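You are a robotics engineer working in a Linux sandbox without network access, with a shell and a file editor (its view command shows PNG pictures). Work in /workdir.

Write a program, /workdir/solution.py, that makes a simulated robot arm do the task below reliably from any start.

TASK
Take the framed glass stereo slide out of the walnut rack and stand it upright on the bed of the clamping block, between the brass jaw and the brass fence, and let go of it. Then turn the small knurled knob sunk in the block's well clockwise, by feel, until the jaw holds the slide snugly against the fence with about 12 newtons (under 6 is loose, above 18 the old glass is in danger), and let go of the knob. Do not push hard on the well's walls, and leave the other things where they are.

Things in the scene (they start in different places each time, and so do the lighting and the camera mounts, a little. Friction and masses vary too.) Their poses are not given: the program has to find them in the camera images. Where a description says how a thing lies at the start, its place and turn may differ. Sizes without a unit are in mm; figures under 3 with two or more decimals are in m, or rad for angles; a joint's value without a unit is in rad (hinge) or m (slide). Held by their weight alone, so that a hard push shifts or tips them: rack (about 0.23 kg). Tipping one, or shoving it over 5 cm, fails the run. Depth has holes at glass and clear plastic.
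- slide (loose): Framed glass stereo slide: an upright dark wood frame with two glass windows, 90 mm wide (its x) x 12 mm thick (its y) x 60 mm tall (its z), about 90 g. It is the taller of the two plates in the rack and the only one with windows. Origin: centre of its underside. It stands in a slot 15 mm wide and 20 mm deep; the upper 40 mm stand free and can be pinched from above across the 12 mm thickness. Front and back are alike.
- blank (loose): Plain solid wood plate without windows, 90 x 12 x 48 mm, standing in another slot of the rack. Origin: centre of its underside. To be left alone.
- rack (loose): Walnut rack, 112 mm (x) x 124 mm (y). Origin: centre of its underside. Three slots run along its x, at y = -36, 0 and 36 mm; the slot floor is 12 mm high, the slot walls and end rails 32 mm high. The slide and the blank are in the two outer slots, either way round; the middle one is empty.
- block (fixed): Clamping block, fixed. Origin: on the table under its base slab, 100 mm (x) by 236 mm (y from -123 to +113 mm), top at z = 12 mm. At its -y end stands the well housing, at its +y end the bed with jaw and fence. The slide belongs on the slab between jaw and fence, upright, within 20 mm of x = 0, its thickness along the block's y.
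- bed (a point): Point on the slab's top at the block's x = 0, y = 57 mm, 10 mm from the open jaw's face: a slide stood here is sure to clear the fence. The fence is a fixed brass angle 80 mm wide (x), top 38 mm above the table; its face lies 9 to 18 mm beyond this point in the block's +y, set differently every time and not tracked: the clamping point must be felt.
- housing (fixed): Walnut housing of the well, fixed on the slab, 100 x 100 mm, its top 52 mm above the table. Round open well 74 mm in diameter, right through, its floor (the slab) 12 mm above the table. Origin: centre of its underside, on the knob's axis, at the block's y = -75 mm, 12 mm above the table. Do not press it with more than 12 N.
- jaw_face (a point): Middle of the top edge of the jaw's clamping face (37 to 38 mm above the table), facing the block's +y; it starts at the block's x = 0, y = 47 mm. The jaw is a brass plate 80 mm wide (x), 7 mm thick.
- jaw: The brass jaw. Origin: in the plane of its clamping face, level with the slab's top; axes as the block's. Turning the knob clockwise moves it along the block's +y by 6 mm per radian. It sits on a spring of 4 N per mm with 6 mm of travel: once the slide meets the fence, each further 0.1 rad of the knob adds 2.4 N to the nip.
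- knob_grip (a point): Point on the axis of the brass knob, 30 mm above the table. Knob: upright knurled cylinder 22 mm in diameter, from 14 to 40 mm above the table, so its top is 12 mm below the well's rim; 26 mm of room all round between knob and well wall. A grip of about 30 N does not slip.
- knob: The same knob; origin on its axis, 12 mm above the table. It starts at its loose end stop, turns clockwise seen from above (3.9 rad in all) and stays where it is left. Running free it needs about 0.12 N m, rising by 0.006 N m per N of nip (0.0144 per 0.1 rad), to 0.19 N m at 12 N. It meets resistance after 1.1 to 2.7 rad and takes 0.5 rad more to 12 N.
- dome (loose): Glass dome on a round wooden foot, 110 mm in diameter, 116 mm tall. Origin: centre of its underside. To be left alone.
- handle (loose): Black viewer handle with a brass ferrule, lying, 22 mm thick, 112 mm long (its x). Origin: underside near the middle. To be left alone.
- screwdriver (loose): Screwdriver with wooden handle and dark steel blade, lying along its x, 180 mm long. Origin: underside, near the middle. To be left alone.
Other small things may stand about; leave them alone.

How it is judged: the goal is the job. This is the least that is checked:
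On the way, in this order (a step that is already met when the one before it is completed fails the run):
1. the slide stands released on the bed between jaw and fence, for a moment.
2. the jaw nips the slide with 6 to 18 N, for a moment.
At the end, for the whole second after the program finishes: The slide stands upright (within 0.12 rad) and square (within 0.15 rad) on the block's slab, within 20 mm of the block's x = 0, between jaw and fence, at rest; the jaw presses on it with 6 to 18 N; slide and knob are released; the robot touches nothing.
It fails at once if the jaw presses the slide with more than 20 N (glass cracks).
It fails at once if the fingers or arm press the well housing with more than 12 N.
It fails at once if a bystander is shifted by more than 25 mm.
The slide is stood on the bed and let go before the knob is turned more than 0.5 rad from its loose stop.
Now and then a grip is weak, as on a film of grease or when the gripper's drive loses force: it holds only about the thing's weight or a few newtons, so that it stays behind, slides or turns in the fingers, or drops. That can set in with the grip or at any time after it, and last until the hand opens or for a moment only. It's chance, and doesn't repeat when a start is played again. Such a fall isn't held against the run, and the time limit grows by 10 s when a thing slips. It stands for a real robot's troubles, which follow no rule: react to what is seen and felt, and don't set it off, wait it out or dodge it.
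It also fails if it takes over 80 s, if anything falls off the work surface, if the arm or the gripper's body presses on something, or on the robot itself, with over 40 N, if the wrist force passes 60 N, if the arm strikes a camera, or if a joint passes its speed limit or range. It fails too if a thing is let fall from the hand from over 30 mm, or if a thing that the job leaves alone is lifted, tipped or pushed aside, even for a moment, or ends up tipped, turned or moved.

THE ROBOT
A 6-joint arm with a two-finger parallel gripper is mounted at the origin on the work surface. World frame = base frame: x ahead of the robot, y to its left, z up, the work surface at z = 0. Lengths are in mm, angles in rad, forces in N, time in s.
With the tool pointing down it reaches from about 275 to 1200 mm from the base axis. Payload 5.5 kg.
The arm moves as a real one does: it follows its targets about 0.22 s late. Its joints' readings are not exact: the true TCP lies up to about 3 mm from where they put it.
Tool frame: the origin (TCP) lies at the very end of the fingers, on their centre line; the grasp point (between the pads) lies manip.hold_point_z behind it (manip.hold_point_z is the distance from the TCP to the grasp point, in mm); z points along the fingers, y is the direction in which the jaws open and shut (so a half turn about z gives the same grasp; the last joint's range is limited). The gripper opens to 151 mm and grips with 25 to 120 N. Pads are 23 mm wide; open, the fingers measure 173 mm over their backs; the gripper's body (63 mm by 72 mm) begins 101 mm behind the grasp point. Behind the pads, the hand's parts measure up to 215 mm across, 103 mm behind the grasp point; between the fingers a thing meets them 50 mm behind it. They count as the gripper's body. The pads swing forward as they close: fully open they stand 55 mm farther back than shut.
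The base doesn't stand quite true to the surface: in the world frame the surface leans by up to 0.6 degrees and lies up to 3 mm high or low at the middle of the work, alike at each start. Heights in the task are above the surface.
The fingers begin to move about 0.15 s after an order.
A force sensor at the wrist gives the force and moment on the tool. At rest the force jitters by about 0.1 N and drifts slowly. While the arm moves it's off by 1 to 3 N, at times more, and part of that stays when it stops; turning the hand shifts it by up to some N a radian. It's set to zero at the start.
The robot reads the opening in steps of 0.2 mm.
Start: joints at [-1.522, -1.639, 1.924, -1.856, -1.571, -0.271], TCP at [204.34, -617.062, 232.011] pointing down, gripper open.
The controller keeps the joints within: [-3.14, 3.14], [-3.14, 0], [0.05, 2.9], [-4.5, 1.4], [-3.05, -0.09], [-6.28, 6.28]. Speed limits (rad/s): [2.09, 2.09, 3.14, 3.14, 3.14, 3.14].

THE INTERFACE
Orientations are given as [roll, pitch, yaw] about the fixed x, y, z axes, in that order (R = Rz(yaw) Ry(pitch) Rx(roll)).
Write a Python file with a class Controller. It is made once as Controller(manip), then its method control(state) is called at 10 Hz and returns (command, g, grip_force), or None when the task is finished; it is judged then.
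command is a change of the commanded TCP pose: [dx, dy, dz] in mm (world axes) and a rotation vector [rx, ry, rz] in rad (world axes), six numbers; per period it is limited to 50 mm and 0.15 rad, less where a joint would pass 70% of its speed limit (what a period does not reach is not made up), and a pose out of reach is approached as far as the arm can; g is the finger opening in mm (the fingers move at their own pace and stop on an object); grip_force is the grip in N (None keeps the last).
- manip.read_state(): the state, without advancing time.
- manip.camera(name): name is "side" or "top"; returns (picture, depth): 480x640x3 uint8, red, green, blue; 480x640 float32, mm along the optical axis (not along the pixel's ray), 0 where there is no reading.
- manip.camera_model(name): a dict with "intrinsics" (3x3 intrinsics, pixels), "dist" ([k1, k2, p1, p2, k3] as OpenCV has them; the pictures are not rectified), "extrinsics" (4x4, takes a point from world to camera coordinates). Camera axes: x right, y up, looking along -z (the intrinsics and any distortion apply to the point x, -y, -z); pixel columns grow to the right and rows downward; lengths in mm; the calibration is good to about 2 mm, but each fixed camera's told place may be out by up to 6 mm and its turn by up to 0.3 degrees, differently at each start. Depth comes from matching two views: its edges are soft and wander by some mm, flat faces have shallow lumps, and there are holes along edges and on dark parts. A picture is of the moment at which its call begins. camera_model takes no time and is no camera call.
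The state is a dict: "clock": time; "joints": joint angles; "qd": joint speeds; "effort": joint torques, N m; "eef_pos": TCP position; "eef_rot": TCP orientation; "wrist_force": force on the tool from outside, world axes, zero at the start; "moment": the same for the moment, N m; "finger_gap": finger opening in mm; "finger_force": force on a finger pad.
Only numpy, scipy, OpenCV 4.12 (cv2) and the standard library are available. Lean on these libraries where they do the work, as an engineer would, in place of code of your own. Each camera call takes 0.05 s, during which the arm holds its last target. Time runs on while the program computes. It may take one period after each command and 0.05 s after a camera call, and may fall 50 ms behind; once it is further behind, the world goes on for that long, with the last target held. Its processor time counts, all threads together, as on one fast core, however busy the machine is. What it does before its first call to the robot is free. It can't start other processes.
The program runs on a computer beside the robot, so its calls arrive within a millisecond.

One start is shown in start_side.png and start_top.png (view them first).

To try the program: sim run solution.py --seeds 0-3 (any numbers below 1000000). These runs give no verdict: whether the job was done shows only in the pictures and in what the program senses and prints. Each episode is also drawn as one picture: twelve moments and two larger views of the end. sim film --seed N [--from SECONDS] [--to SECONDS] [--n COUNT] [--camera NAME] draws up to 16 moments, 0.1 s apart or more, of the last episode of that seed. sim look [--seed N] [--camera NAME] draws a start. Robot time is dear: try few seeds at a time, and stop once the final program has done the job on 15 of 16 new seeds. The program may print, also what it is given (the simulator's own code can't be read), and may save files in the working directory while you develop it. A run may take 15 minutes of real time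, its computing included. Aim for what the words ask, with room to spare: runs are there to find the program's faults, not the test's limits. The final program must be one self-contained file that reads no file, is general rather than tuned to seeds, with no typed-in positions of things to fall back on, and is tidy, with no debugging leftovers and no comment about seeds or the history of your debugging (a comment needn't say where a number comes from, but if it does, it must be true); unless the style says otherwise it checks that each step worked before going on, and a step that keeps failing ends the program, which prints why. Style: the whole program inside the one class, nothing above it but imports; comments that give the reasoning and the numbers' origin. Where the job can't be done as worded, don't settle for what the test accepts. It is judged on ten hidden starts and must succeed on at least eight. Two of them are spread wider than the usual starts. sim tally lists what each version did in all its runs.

View /workdir/start_side.png

View /workdir/start_top.png

```bash
cd /workdir; ls -la; sim --help; sim run --help; sim look --help; sim film --help; nproc; python3 -c "import cv2,scipy,numpy;print(cv2.__version__,scipy.__version__,numpy.__version__)"
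```

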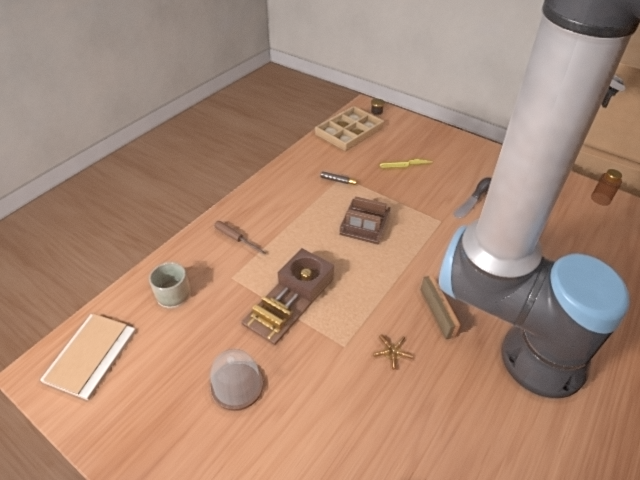

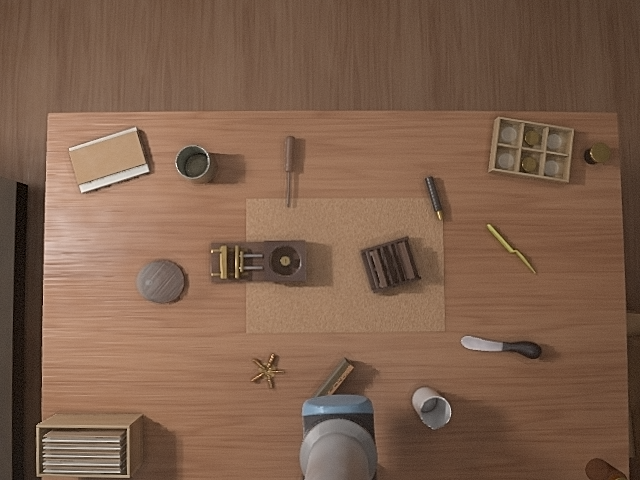

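```text
total 800
drwxr-xr-x  3 agent agent   4096 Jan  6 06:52 .
drwxr-xr-x 23 root  root    4096 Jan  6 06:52 ..
drwxr-xr-x  2 agent agent   4096 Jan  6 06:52 pics
-rw-r--r--  1 agent agent 375637 Jan  1  1970 start_side.png
-rw-r--r--  1 agent agent 428050 Jan  1  1970 start_top.png
usage: sim [-h] {run,look,film,tally} ...

positional arguments:
  {run,look,film,tally}

options:
  -h, --help            show this help message and exit
usage: sim run [-h] [--seeds SEEDS] [--film] program

positional arguments:
  program

options:
  -h, --help     show this help message and exit
  --seeds SEEDS
  --film
usage: sim look [-h] [--seed SEED] [--camera CAMERA]

options:
  -h, --help       show this help message and exit
  --seed SEED
  --camera CAMERA
usage: sim film [-h] [--seed SEED] [--from START] [--to STOP] [--n N]
                [--camera CAMERA]

options:
  -h, --help       show this help message and exit
  --seed SEED
  --from START
  --to STOP
  --n N
  --camera CAMERA
4
4.12.0 1.16.1 2.3.5
```

```bash
cd /workdir; mkdir -p data; cat > probe.py <<'E'
import numpy as np, pickle, os, time
class Controller:
    def __init__(s, m):
        s.m=m
    def control(s, st):
        m=s.m
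        d={'state':st,'hold':m.hold_point_z}
        for c in ('top','side'):
            d[c]=[m.camera(c) for _ in range(4)]
            d[c+'_model']=m.camera_model(c)
        print(st, m.hold_point_z, d['top_model'], d['side_model'], [a for a in dir(m) if a[0]!='_'])
        pickle.dump(d,open('data/p_%d.pkl'%(time.time()*1000),'wb'))
        return None
E
time sim run probe.py --seeds 0-0; ls data pics; sim tally
```

```text
seed 0: ran (1.7 s)
  peaks (forces smoothed over 0.04 s; joint_speed as a share of its limit): {'wrist_N': 0.03, 'joint_speed': 0.0}
  printed:
    {'clock': 0.0, 'joints': array([-1.52200724, -1.63870379,  1.9242136 , -1.85629725, -1.57080093,
           -0.27101878]), 'qd': array([ 7.63743501e-04, -2.82375637e-04, -9.21868246e-04, -2.25267494e-04,
           -8.85393037e-04, -8.55432728e-05]), 'effort': array([-8.70467944e-02, -3.94893277e+01, -4.73175197e+01, -4.56264395e+00,
           -4.14016861e-03,  3.00064181e-03]), 'eef_pos': array([ 204.33491268, -617.05495095,  232.00383286]), 'eef_rot': array([ 3.14159060e+00,  9.79560104e-06, -1.25098847e+00]), 'wrist_force': array([0., 0., 0.]), 'moment': array([-6.73817462e-05, -9.48082696e-04,  5.73505083e-04]), 'finger_force': 0.0, 'finger_gap': 150.72} 18.0 {'intrinsics': array([[474.48431059,   0.        , 318.74818557],
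           [  0.        , 474.48431059, 245.04792237],
           [  0.        ,   0.        ,   1.        ]]), 'dist': array([-0.04645716,  0.        ,  0.        ,  0.        ,  0.        ]), 'extrinsics': array([[-7.35867984e-03, -9.99966189e-01, -3.67032937e-03,
             4.82228927e+01],
           [ 9.98273547e-01, -7.56001857e-03,  5.82475059e-02,
            -5.89526910e+02],
           [-5.82732842e-02, -3.23536797e-03,  9.98295426e-01,
            -1.15831639e+03],
           [ 0.00000000e+00,  0.00000000e+00,  0.00000000e+00,
             1.00000000e+00]])} {'intrinsics': array([[479.19613624,   0.        , 322.96810424],
           [  0.        , 479.19613624, 239.34479428],
           [  0.        ,   0.        ,   1.        ]]), 'dist': array([-0.07664981,  0.        ,  0.        ,  0.        ,  0.        ]), 'extrinsics': array([[-7.90726338e-01, -6.12061629e-01,  1.15073904e-02,
             4.91535446e+02],
           [ 4.53304807e-01, -5.72787094e-01,  6.82956585e-01,
            -2.73532682e+02],
           [-4.11420235e-01,  5.45248115e-01,  7.30368320e-01,
            -1.02185268e+03],
           [ 0.00000000e+00,  0.00000000e+00,  0.00000000e+00,
             1.00000000e+00]])} ['Unreachable', 'camera', 'camera_model', 'hold_point_z', 'read_state']
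1 run
data:
p_1799218366672.pkl

pics:
version 1, probe.py: 1 runs, on seeds 0; peak wrist force 0 N, highest fall 0 mm, largest shift of a thing to be left alone 0 mm
The program as it stands hasn't run.

real	0m16.279s
user	0m0.047s
sys	0m0.015s
```

```bash
cd /workdir; mv data/p_*.pkl data/s0.pkl; sed -i '/print(st/d' probe.py; for i in 1 2 3 4 5 6 7; do sim run probe.py --seeds $i-$i | head -1; mv data/p_*.pkl data/s$i.pkl; done; ls data pics
cat > v.py <<'E'
import pickle,numpy as np,cv2,sys
def cloud(dep,mod):
    K=mod['intrinsics'];h,w=dep.shape
    uv=np.stack(np.meshgrid(np.arange(w),np.arange(h)),-1).reshape(-1,1,2).astype(np.float32)
    n=cv2.undistortPoints(uv,K,mod['dist']).reshape(h,w,2)
    pc=np.dstack([n[...,0]*dep,-n[...,1]*dep,-dep])
    T=np.linalg.inv(mod['extrinsics'])
    return pc@T[:3,:3].T+T[:3,3]
if __name__=='__main__':
    ims=[]
    for i in range(8):
        d=pickle.load(open(f'data/s{i}.pkl','rb'))
        ims.append(np.hstack([d['top'][0][0],d['side'][0][0]])[...,::-1])
    cv2.imwrite('o1.png',np.vstack(ims[:4]));cv2.imwrite('o2.png',np.vstack(ims[4:]))
E
python3 v.py
```

View /workdir/o1.png

View /workdir/o2.png

```text
seed 1: ran (1.7 s)
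seed 2: ran (1.7 s)
seed 3: ran (1.7 s)
seed 4: ran (1.7 s)
seed 5: ran (1.7 s)
seed 6: ran (1.7 s)
seed 7: ran (1.7 s)
data:
s0.pkl
s1.pkl
s2.pkl
s3.pkl
s4.pkl
s5.pkl
s6.pkl
s7.pkl

pics:
```

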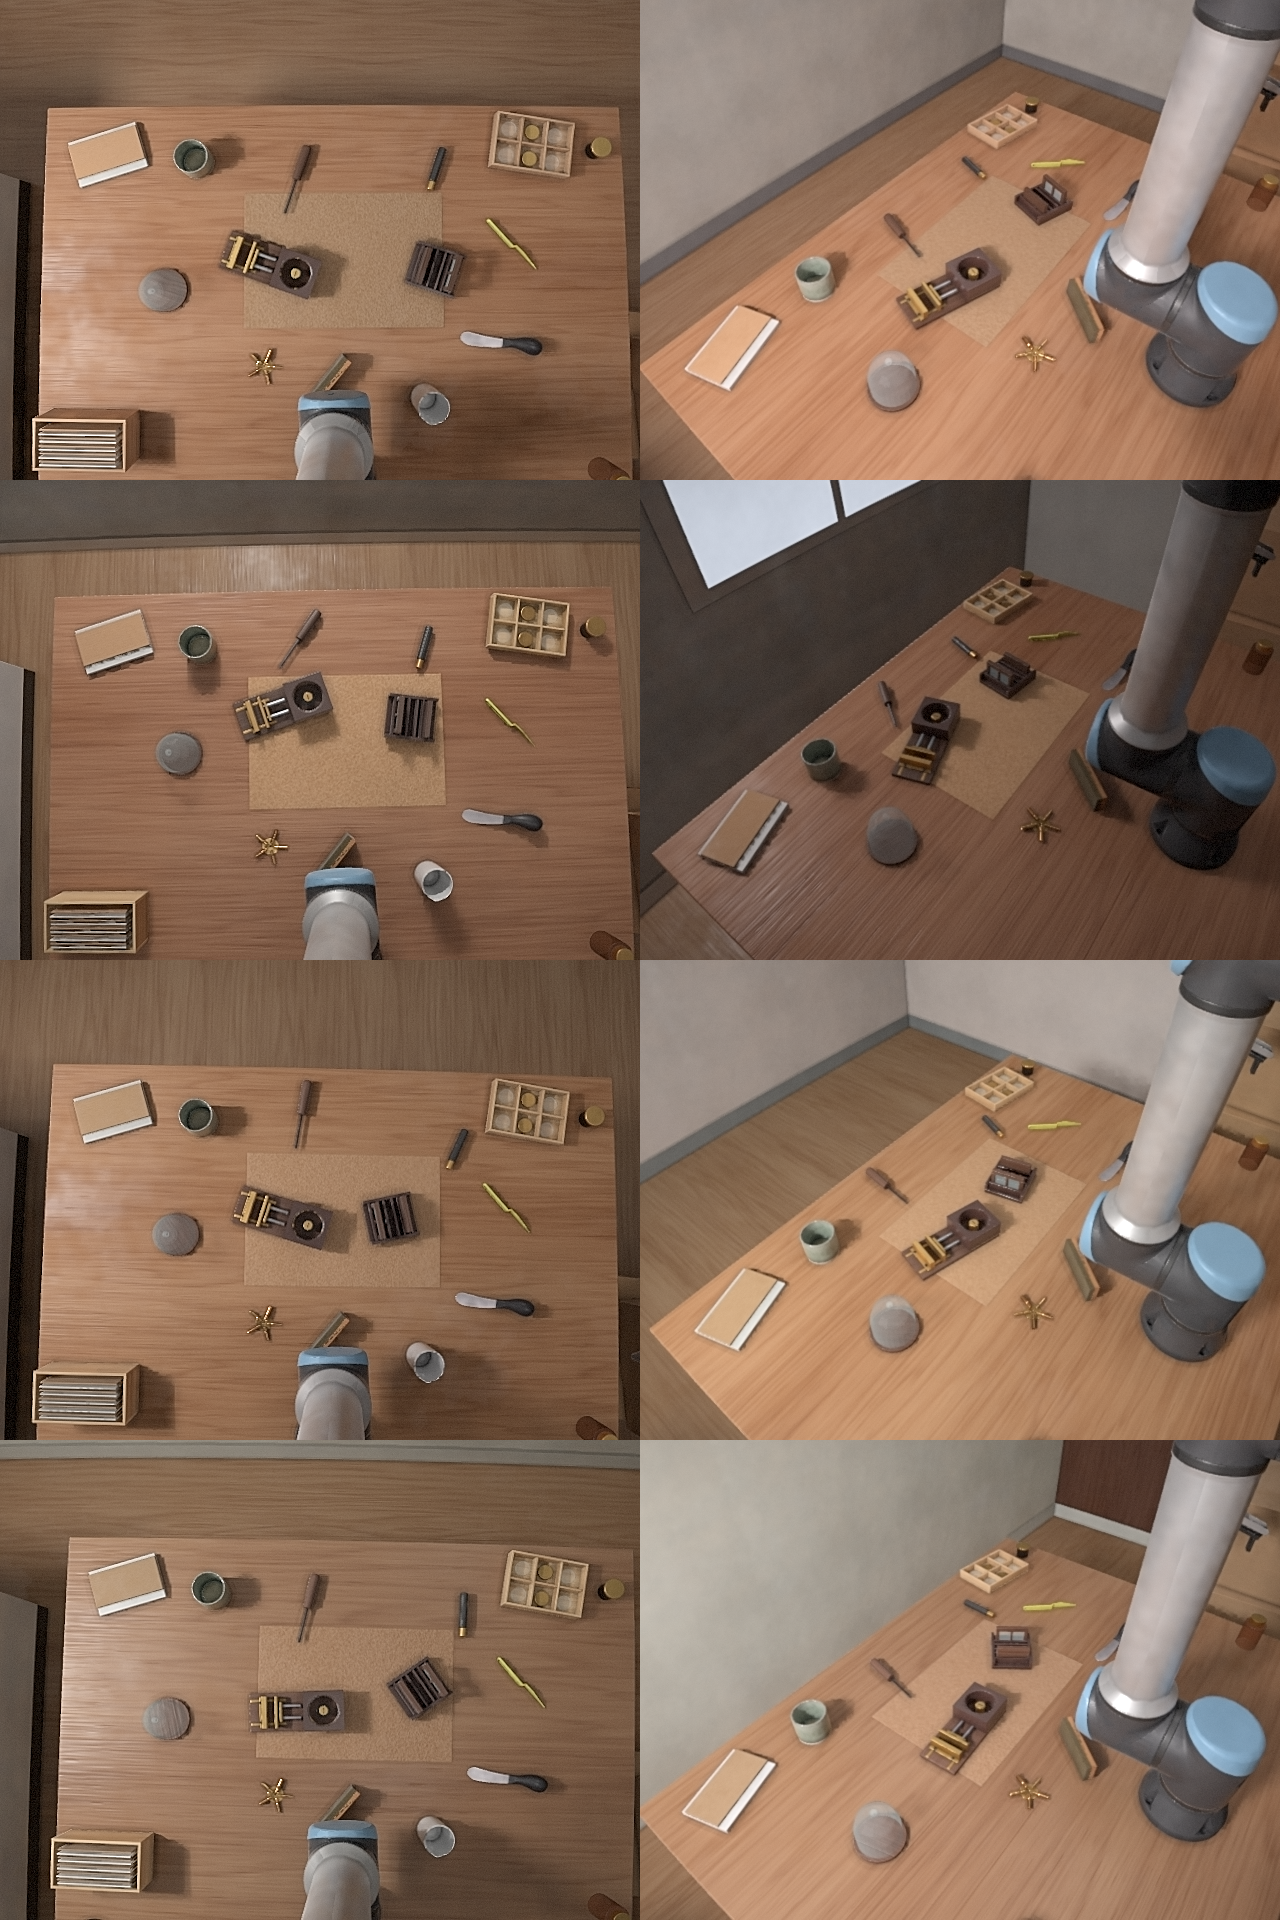

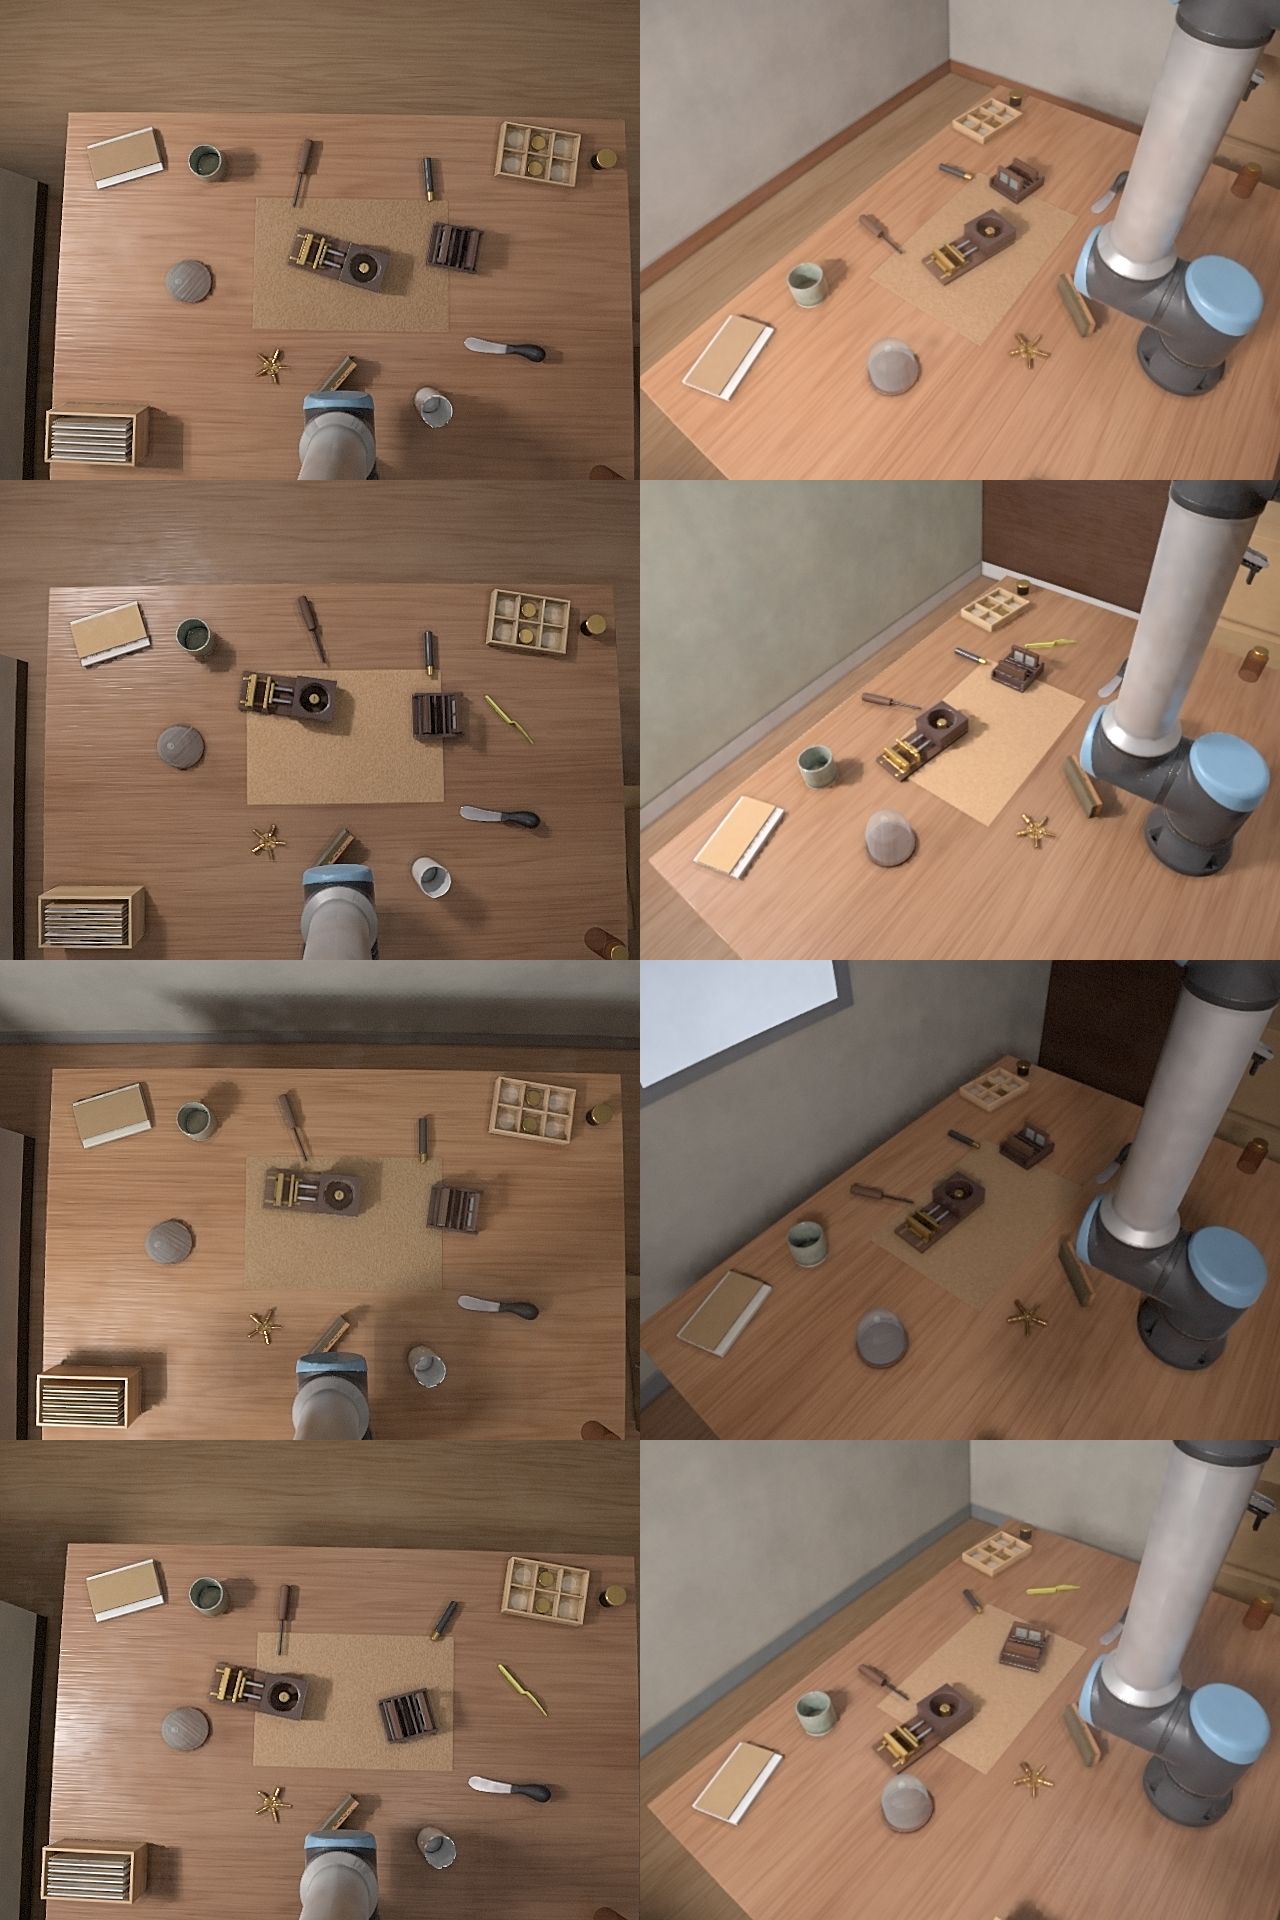

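```bash
cd /workdir; cat > v2.py <<'E'
from v import *
rows=[]
for i in (0,1,6):
    d=pickle.load(open(f'data/s{i}.pkl','rb'))
    for c,box in (('top',(200,180,490,310)),('side',(220,170,450,350))):
        deps=np.array([f[1] for f in d[c]]); 
        dep=deps[0]
        P=cloud(dep,d[c+'_model'])
        z=np.where(dep>0,P[...,2],np.nan)
        x0,y0,x1,y1=box
        print(i,c,'temporal std',np.nanmedian(np.where(deps>0,deps,np.nan).std(0)[y0:y1,x0:x1]),'median z',np.nanmedian(z[y0:y1,x0:x1]))
        col=cv2.applyColorMap(np.clip((np.nan_to_num(z)+10)/90*255,0,255).astype(np.uint8),cv2.COLORMAP_TURBO);col[dep==0]=0
        im=np.mean([f[0] for f in d[c]],0).astype(np.uint8)[...,::-1]
        s=950/(x1-x0)
        r=np.hstack([cv2.resize(im[y0:y1,x0:x1],(950,int((y1-y0)*s)),interpolation=cv2.INTER_CUBIC),cv2.resize(col[y0:y1,x0:x1],(950,int((y1-y0)*s)),interpolation=cv2.INTER_NEAREST)])
        rows.append(r)
cv2.imwrite('o1.png',np.vstack(rows[0::2]));cv2.imwrite('o2.png',np.vstack(rows[1::2]))
E
python3 v2.py
```

View /workdir/o1.png

View /workdir/o2.png

```text
0 top temporal std 2.0783076 median z -0.9078266515252835
0 side temporal std 2.5163898 median z -9.346542155258021
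1 top temporal std 2.141531 median z -7.262825627812845
1 side temporal std 2.463985 median z 3.66763486435741
6 top temporal std 2.1019475 median z -2.2152926722649227
6 side temporal std 2.5427005 median z -1.8693892875974143
```

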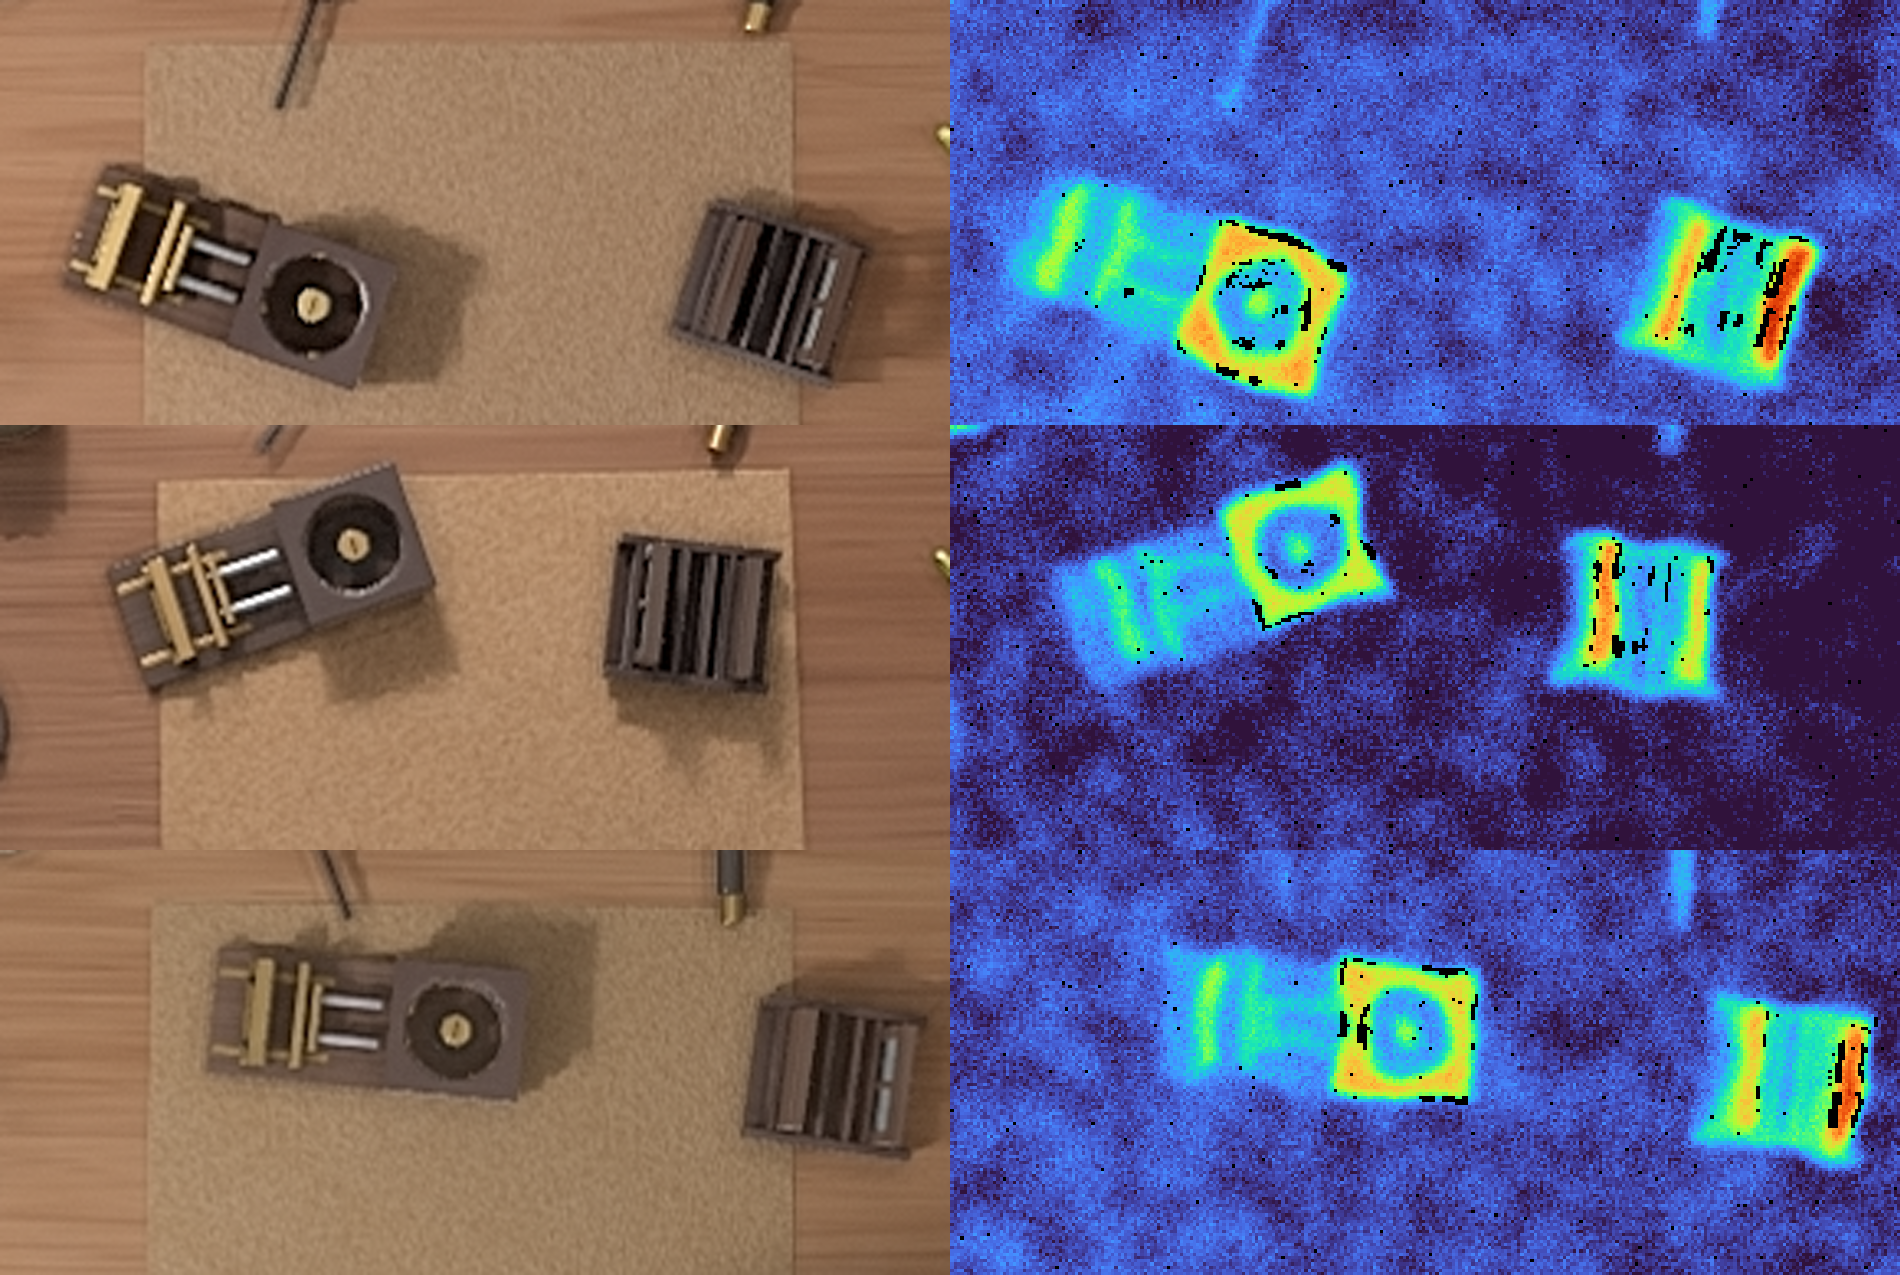

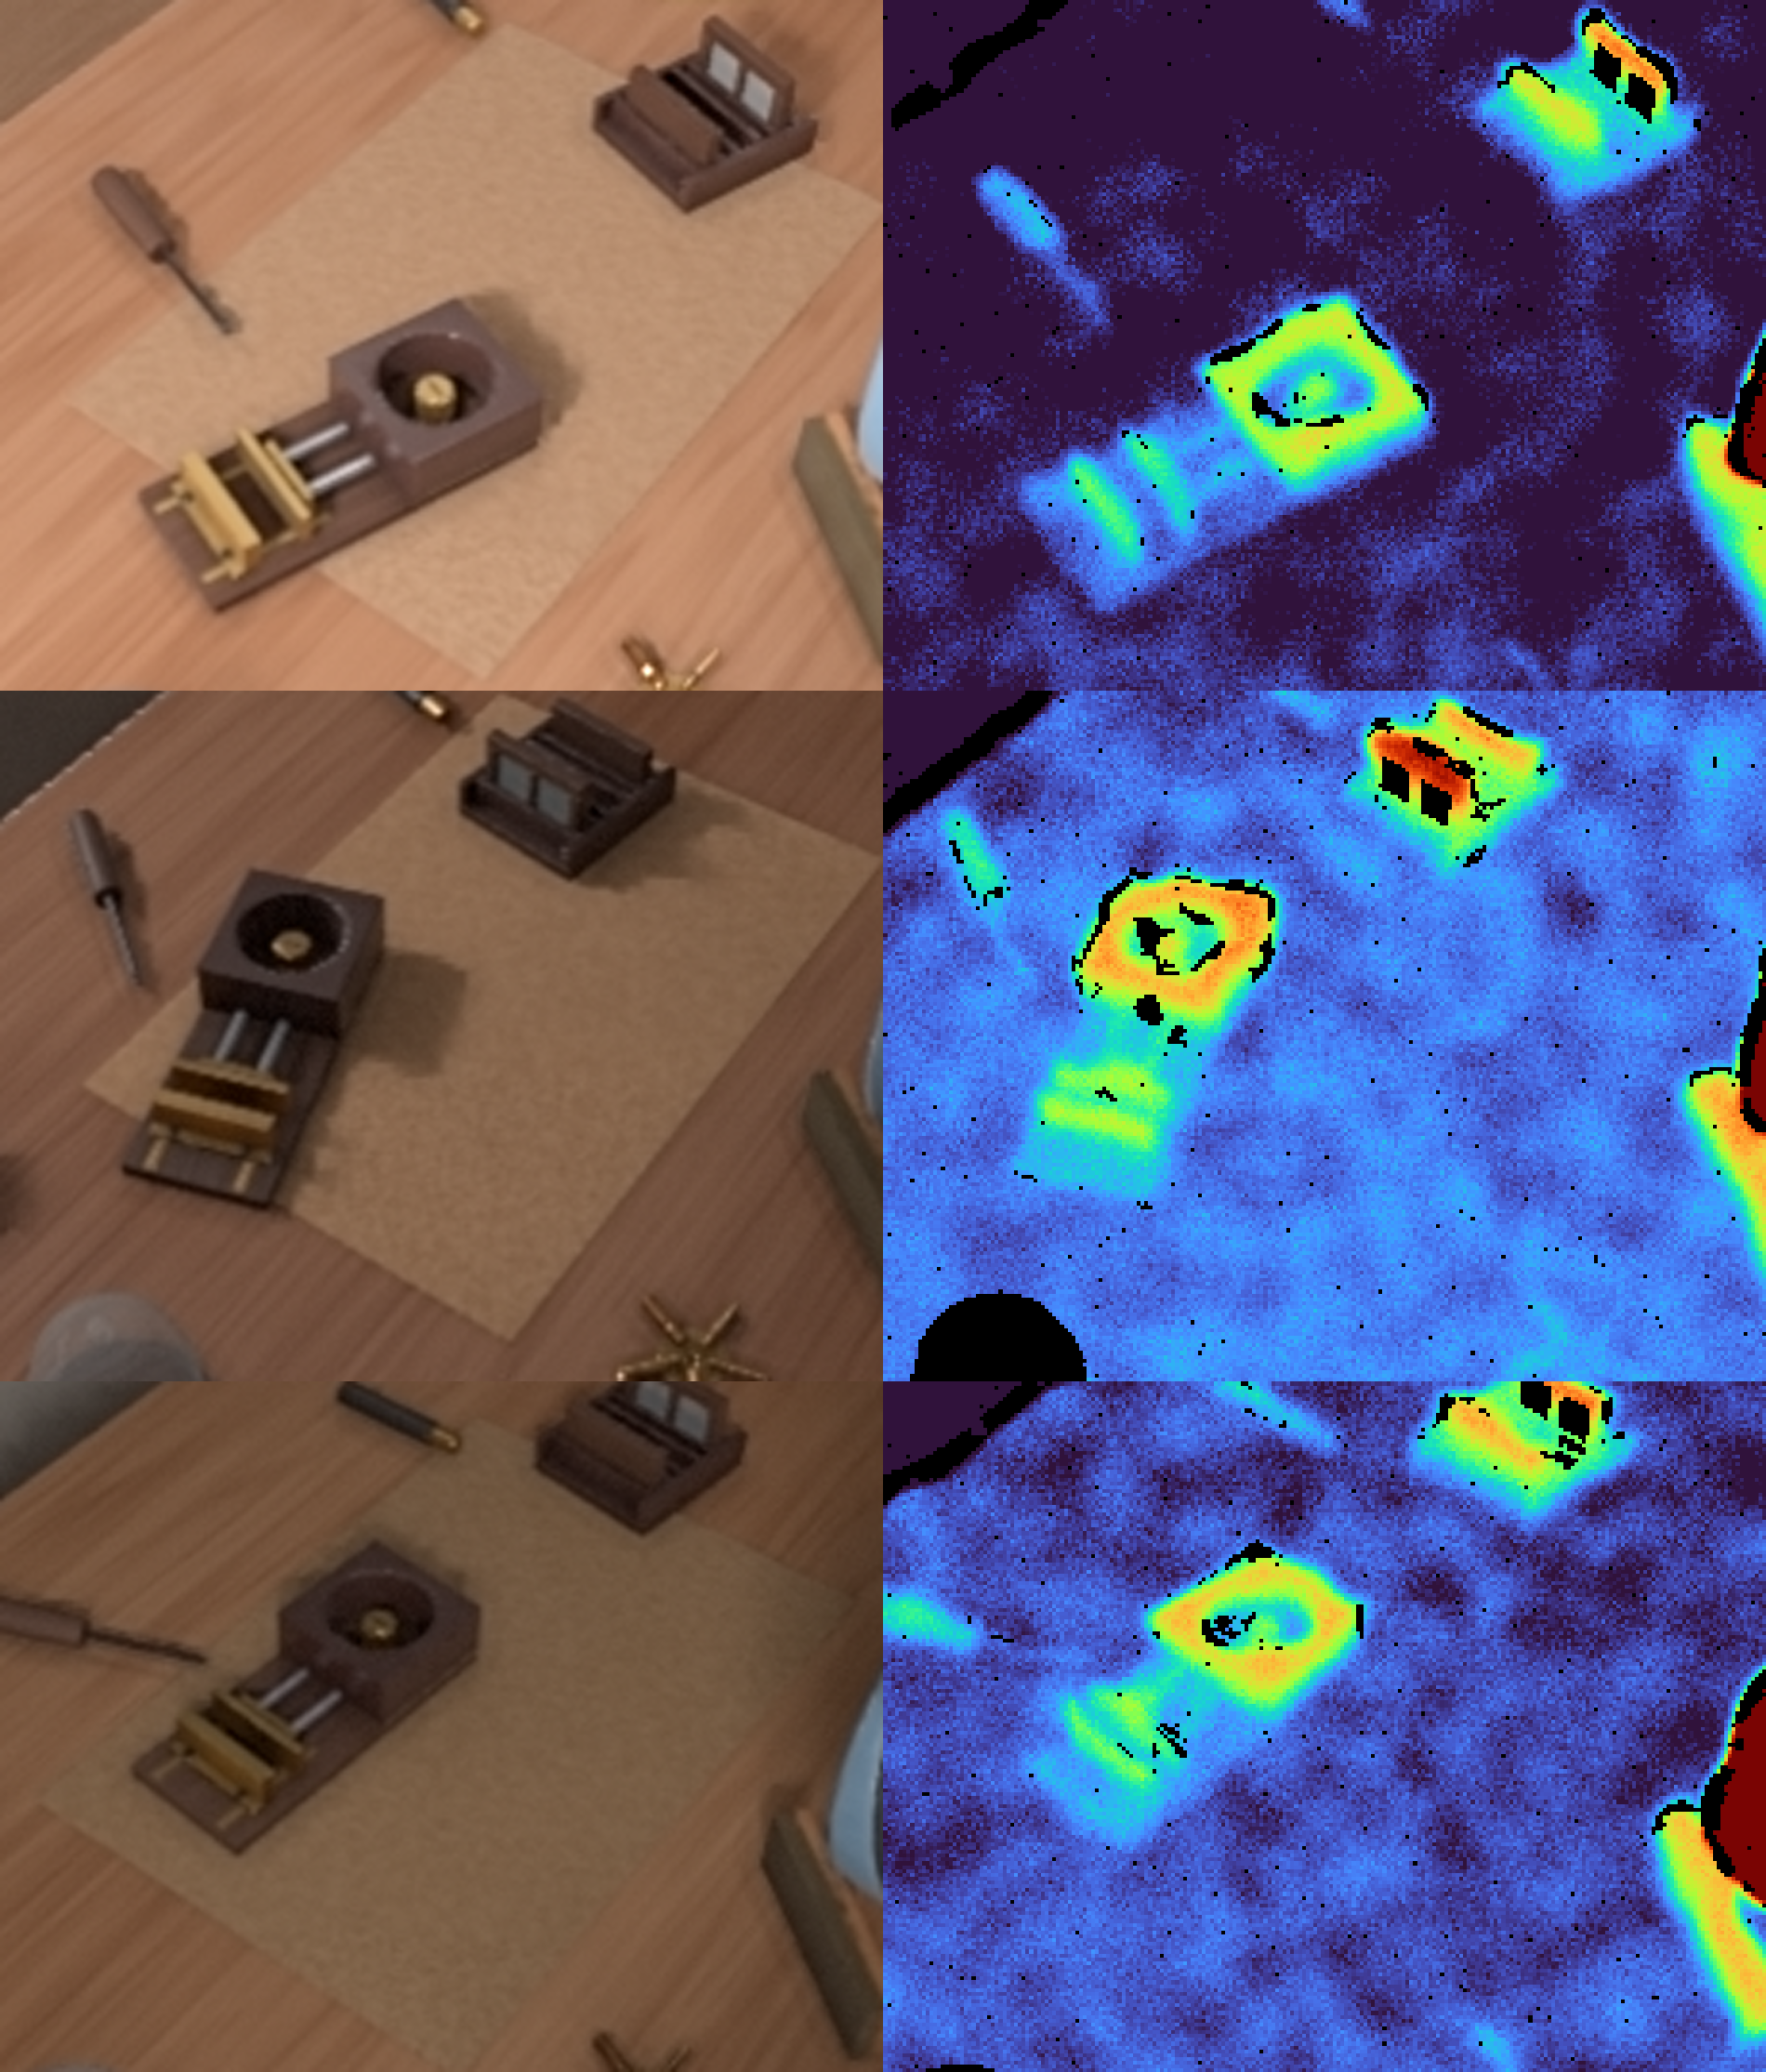

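```bash
cd /workdir; cat > per.py <<'E'
import pickle,numpy as np,cv2,time
from scipy import ndimage, optimize
from scipy.spatial.transform import Rotation
def rot(a): c,s=np.cos(a),np.sin(a); return np.array([[c,-s],[s,c]])
class P:
    CELL=3.; AREA=((200,1000),(-600,600))
    def view(s,frames,mod):
        pics,deps=zip(*frames); deps=np.array(deps)
        n=(deps>0).sum(0); dep=deps.sum(0)/np.maximum(n,1); dep[2*n<len(frames)]=0
        K=mod['intrinsics']
        uv=np.indices(dep.shape)[::-1].reshape(2,-1).T.astype(np.float32)
        ray=cv2.undistortPoints(uv[:,None],K,mod['dist'])[:,0]
        E=np.diag([1,-1,-1,1.])@mod['extrinsics']
        pts=(np.c_[ray,np.ones(len(ray))]*dep.reshape(-1,1)-E[:3,3])@E[:3,:3]
        (x0,x1),(y0,y1)=s.AREA
        ok=(dep.ravel()>0)&(pts[:,0]>x0)&(pts[:,0]<x1)&(pts[:,1]>y0)&(pts[:,1]<y1)
        pts=pts[ok]
        q=pts[::7];A=np.c_[q[:,:2],np.ones(len(q))];c=np.zeros(3)
        for tol in (25,10,6,5):
            k=abs(q[:,2]-A@c)<tol; c=np.linalg.lstsq(A[k],q[k,2],rcond=None)[0]
        T=np.eye(4);T[:3,:3]=Rotation.from_rotvec([c[1],-c[0],0]).as_matrix();T[2,3]=c[2]
        pts=(pts-T[:3,3])@T[:3,:3]
        return dict(pic=np.mean(pics,0).astype(np.float32),K=K,dist=mod['dist'],E=E@T,pts=pts,plane=c,dep=dep)
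    def project(s,v,p):
        E=v['E'];return cv2.projectPoints(np.asarray(p,float).reshape(-1,3),cv2.Rodrigues(E[:3,:3])[0],E[:3,3],v['K'],v['dist'])[0][:,0]
    def hmap(s,v):
        (x0,x1),(y0,y1)=s.AREA;p=v['pts'];p=p[(p[:,2]>-20)]
        bins=[np.arange(x0,x1+1,s.CELL),np.arange(y0,y1+1,s.CELL)]
        n=np.histogram2d(p[:,0],p[:,1],bins)[0];z=np.histogram2d(p[:,0],p[:,1],bins,weights=np.minimum(p[:,2],120))[0]
        n=cv2.GaussianBlur(n,(0,0),.8);z=cv2.GaussianBlur(z,(0,0),.8)
        idx=ndimage.distance_transform_edt(n<.1,return_distances=False,return_indices=True)
        return (z/np.maximum(n,1e-6))[tuple(idx)].astype(np.float32)
    @staticmethod
    def block_h(x,y):
        h=12.*((abs(x)<50)&(y>-123)&(y<113))
        h[(abs(x)<40)&(((y>36)&(y<47))|((y>70)&(y<82)))]=36
        r=np.hypot(x,y+75)
        h[(abs(x)<50)&(abs(y+75)<50)&(r>37)]=52;h[r<11]=40
        return h,(abs(x)<62)&(abs(y+5)<130)
    @staticmethod
    def rack_h(x,y):
        h=26.*((abs(x)<56)&(abs(y)<62))
        h[(abs(x)<45)&(abs(y-36)<7)]=72;h[(abs(x)<45)&(abs(y+36)<7)]=60
        return h,(abs(x)<68)&(abs(y)<74)
    def match(s,H,shape,half):
        n=int(half/s.CELL);g=np.arange(-n,n+1)*s.CELL;X,Y=np.meshgrid(g,g,indexing='ij');best=(1e9,)
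        for a in np.arange(-np.pi,np.pi,np.pi/36):
            c,sn=np.cos(a),np.sin(a);h,m=shape(c*X+sn*Y,-sn*X+c*Y)
            h=cv2.GaussianBlur(h.astype(np.float32),(0,0),1);m=m.astype(np.float32)
            r=cv2.matchTemplate(H,h,cv2.TM_SQDIFF,mask=m)/m.sum()
            v,_,loc,_=cv2.minMaxLoc(r)
            if v<best[0]:best=(v,s.AREA[0][0]+(loc[1]+n+.5)*s.CELL,s.AREA[1][0]+(loc[0]+n+.5)*s.CELL,a)
        return np.array(best[1:]),best[0]**.5
    def ortho(s,v,pose,z,hx,hy,res=.4):
        X,Y=np.meshgrid(np.arange(-hx,hx,res),np.arange(-hy,hy,res),indexing='ij')
        p=np.c_[np.c_[X.ravel(),Y.ravel()]@rot(pose[2]).T+pose[:2],np.full(X.size,z)]
        uv=s.project(v,p).reshape(*X.shape,2).astype(np.float32)
        return cv2.remap(v['pic'],uv[...,0],uv[...,1],cv2.INTER_CUBIC)
if __name__=='__main__':
    s=P();rows=[];res=[]
    for i in range(8):
        d=pickle.load(open(f'data/s{i}.pkl','rb'))
        t=time.time();v=s.view(d['top'],d['top_model']);H=s.hmap(v)
        b,eb=s.match(H,s.block_h,150);r,er=s.match(H,s.rack_h,100);t=time.time()-t
        w=s.view(d['side'],d['side_model'])
        print(i,b.round(2),eb,r.round(2),er,t,[ (np.degrees(u['plane'][:2]).round(2),(u['plane']@[550,0,1]).round(1)) for u in (v,w)])
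        res.append((b,r))
        rows.append(np.hstack([s.ortho(v,b,38,65,135,.5),s.ortho(v,r,66,65,80,.5)]))
    pickle.dump(res,open('data/coarse.pkl','wb'))
    cv2.imwrite('o1.png',np.hstack([np.vstack(rows[:4]),np.vstack(rows[4:])])[...,::-1]*1.3)
E
python3 per.py
```

View /workdir/o1.png

```text
0 [ 5.465e+02  1.755e+02 -3.500e-01] 7.91997100400915 [ 528.5  -244.5     2.79] 6.912676690656161 8.869266986846924 [(array([-0.26,  0.39]), np.float64(-1.8)), (array([-0.45,  0.36]), np.float64(-10.4))]
1 [6.305e+02 1.545e+02 3.500e-01] 6.371072494312336 [ 6.005e+02 -1.815e+02 -1.700e-01] 6.851410780371914 6.721338510513306 [(array([-0.32,  0.54]), np.float64(-8.5)), (array([-0.31,  0.21]), np.float64(2.6))]
2 [ 5.585e+02  1.455e+02 -2.600e-01] 6.632851608394716 [ 5.585e+02 -1.395e+02  1.700e-01] 7.302962384027425 6.376777172088623 [(array([-0.04,  0.34]), np.float64(7.3)), (array([-0.01,  0.4 ]), np.float64(-7.7))]
3 [4.985e+02 1.305e+02 9.000e-02] 6.316476608007185 [ 567.5  -187.5    -2.53] 6.11522564176157 6.259527683258057 [(array([-0.21,  0.16]), np.float64(0.8)), (array([-0.17, -0.01]), np.float64(1.7))]
4 [ 5.555e+02  2.550e+01 -2.600e-01] 6.286136377703082 [ 5.915e+02 -2.805e+02 -1.700e-01] 6.355213950312613 6.256392478942871 [(array([-0.25,  0.44]), np.float64(-7.3)), (array([-0.43,  0.43]), np.float64(-4.7))]
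5 [ 6.545e+02  1.335e+02 -1.700e-01] 6.716728722575151 [ 600.5  -259.5    -3.14] 7.073871201688378 6.739194869995117 [(array([-0.27,  0.37]), np.float64(-5.6)), (array([-0.14,  0.43]), np.float64(-5.0))]
6 [ 6.245e+02  6.750e+01 -9.000e-02] 6.408226638653142 [ 585.5  -301.5     2.97] 5.583083398643267 6.21101450920105 [(array([-0.14,  0.23]), np.float64(-3.3)), (array([-0.01,  0.27]), np.float64(-2.7))]
7 [ 5.675e+02  2.295e+02 -1.700e-01] 6.200125711458649 [ 516.5  -154.5    -2.79] 6.112687483644578 6.291989803314209 [(array([0.08, 0.3 ]), np.float64(-1.0)), (array([-0.26,  0.32]), np.float64(-1.5))]
[ WARN:0@58.036] global loadsave.cpp:1063 imwrite_ Unsupported depth image for selected encoder is fallbacked to CV_8U.
```

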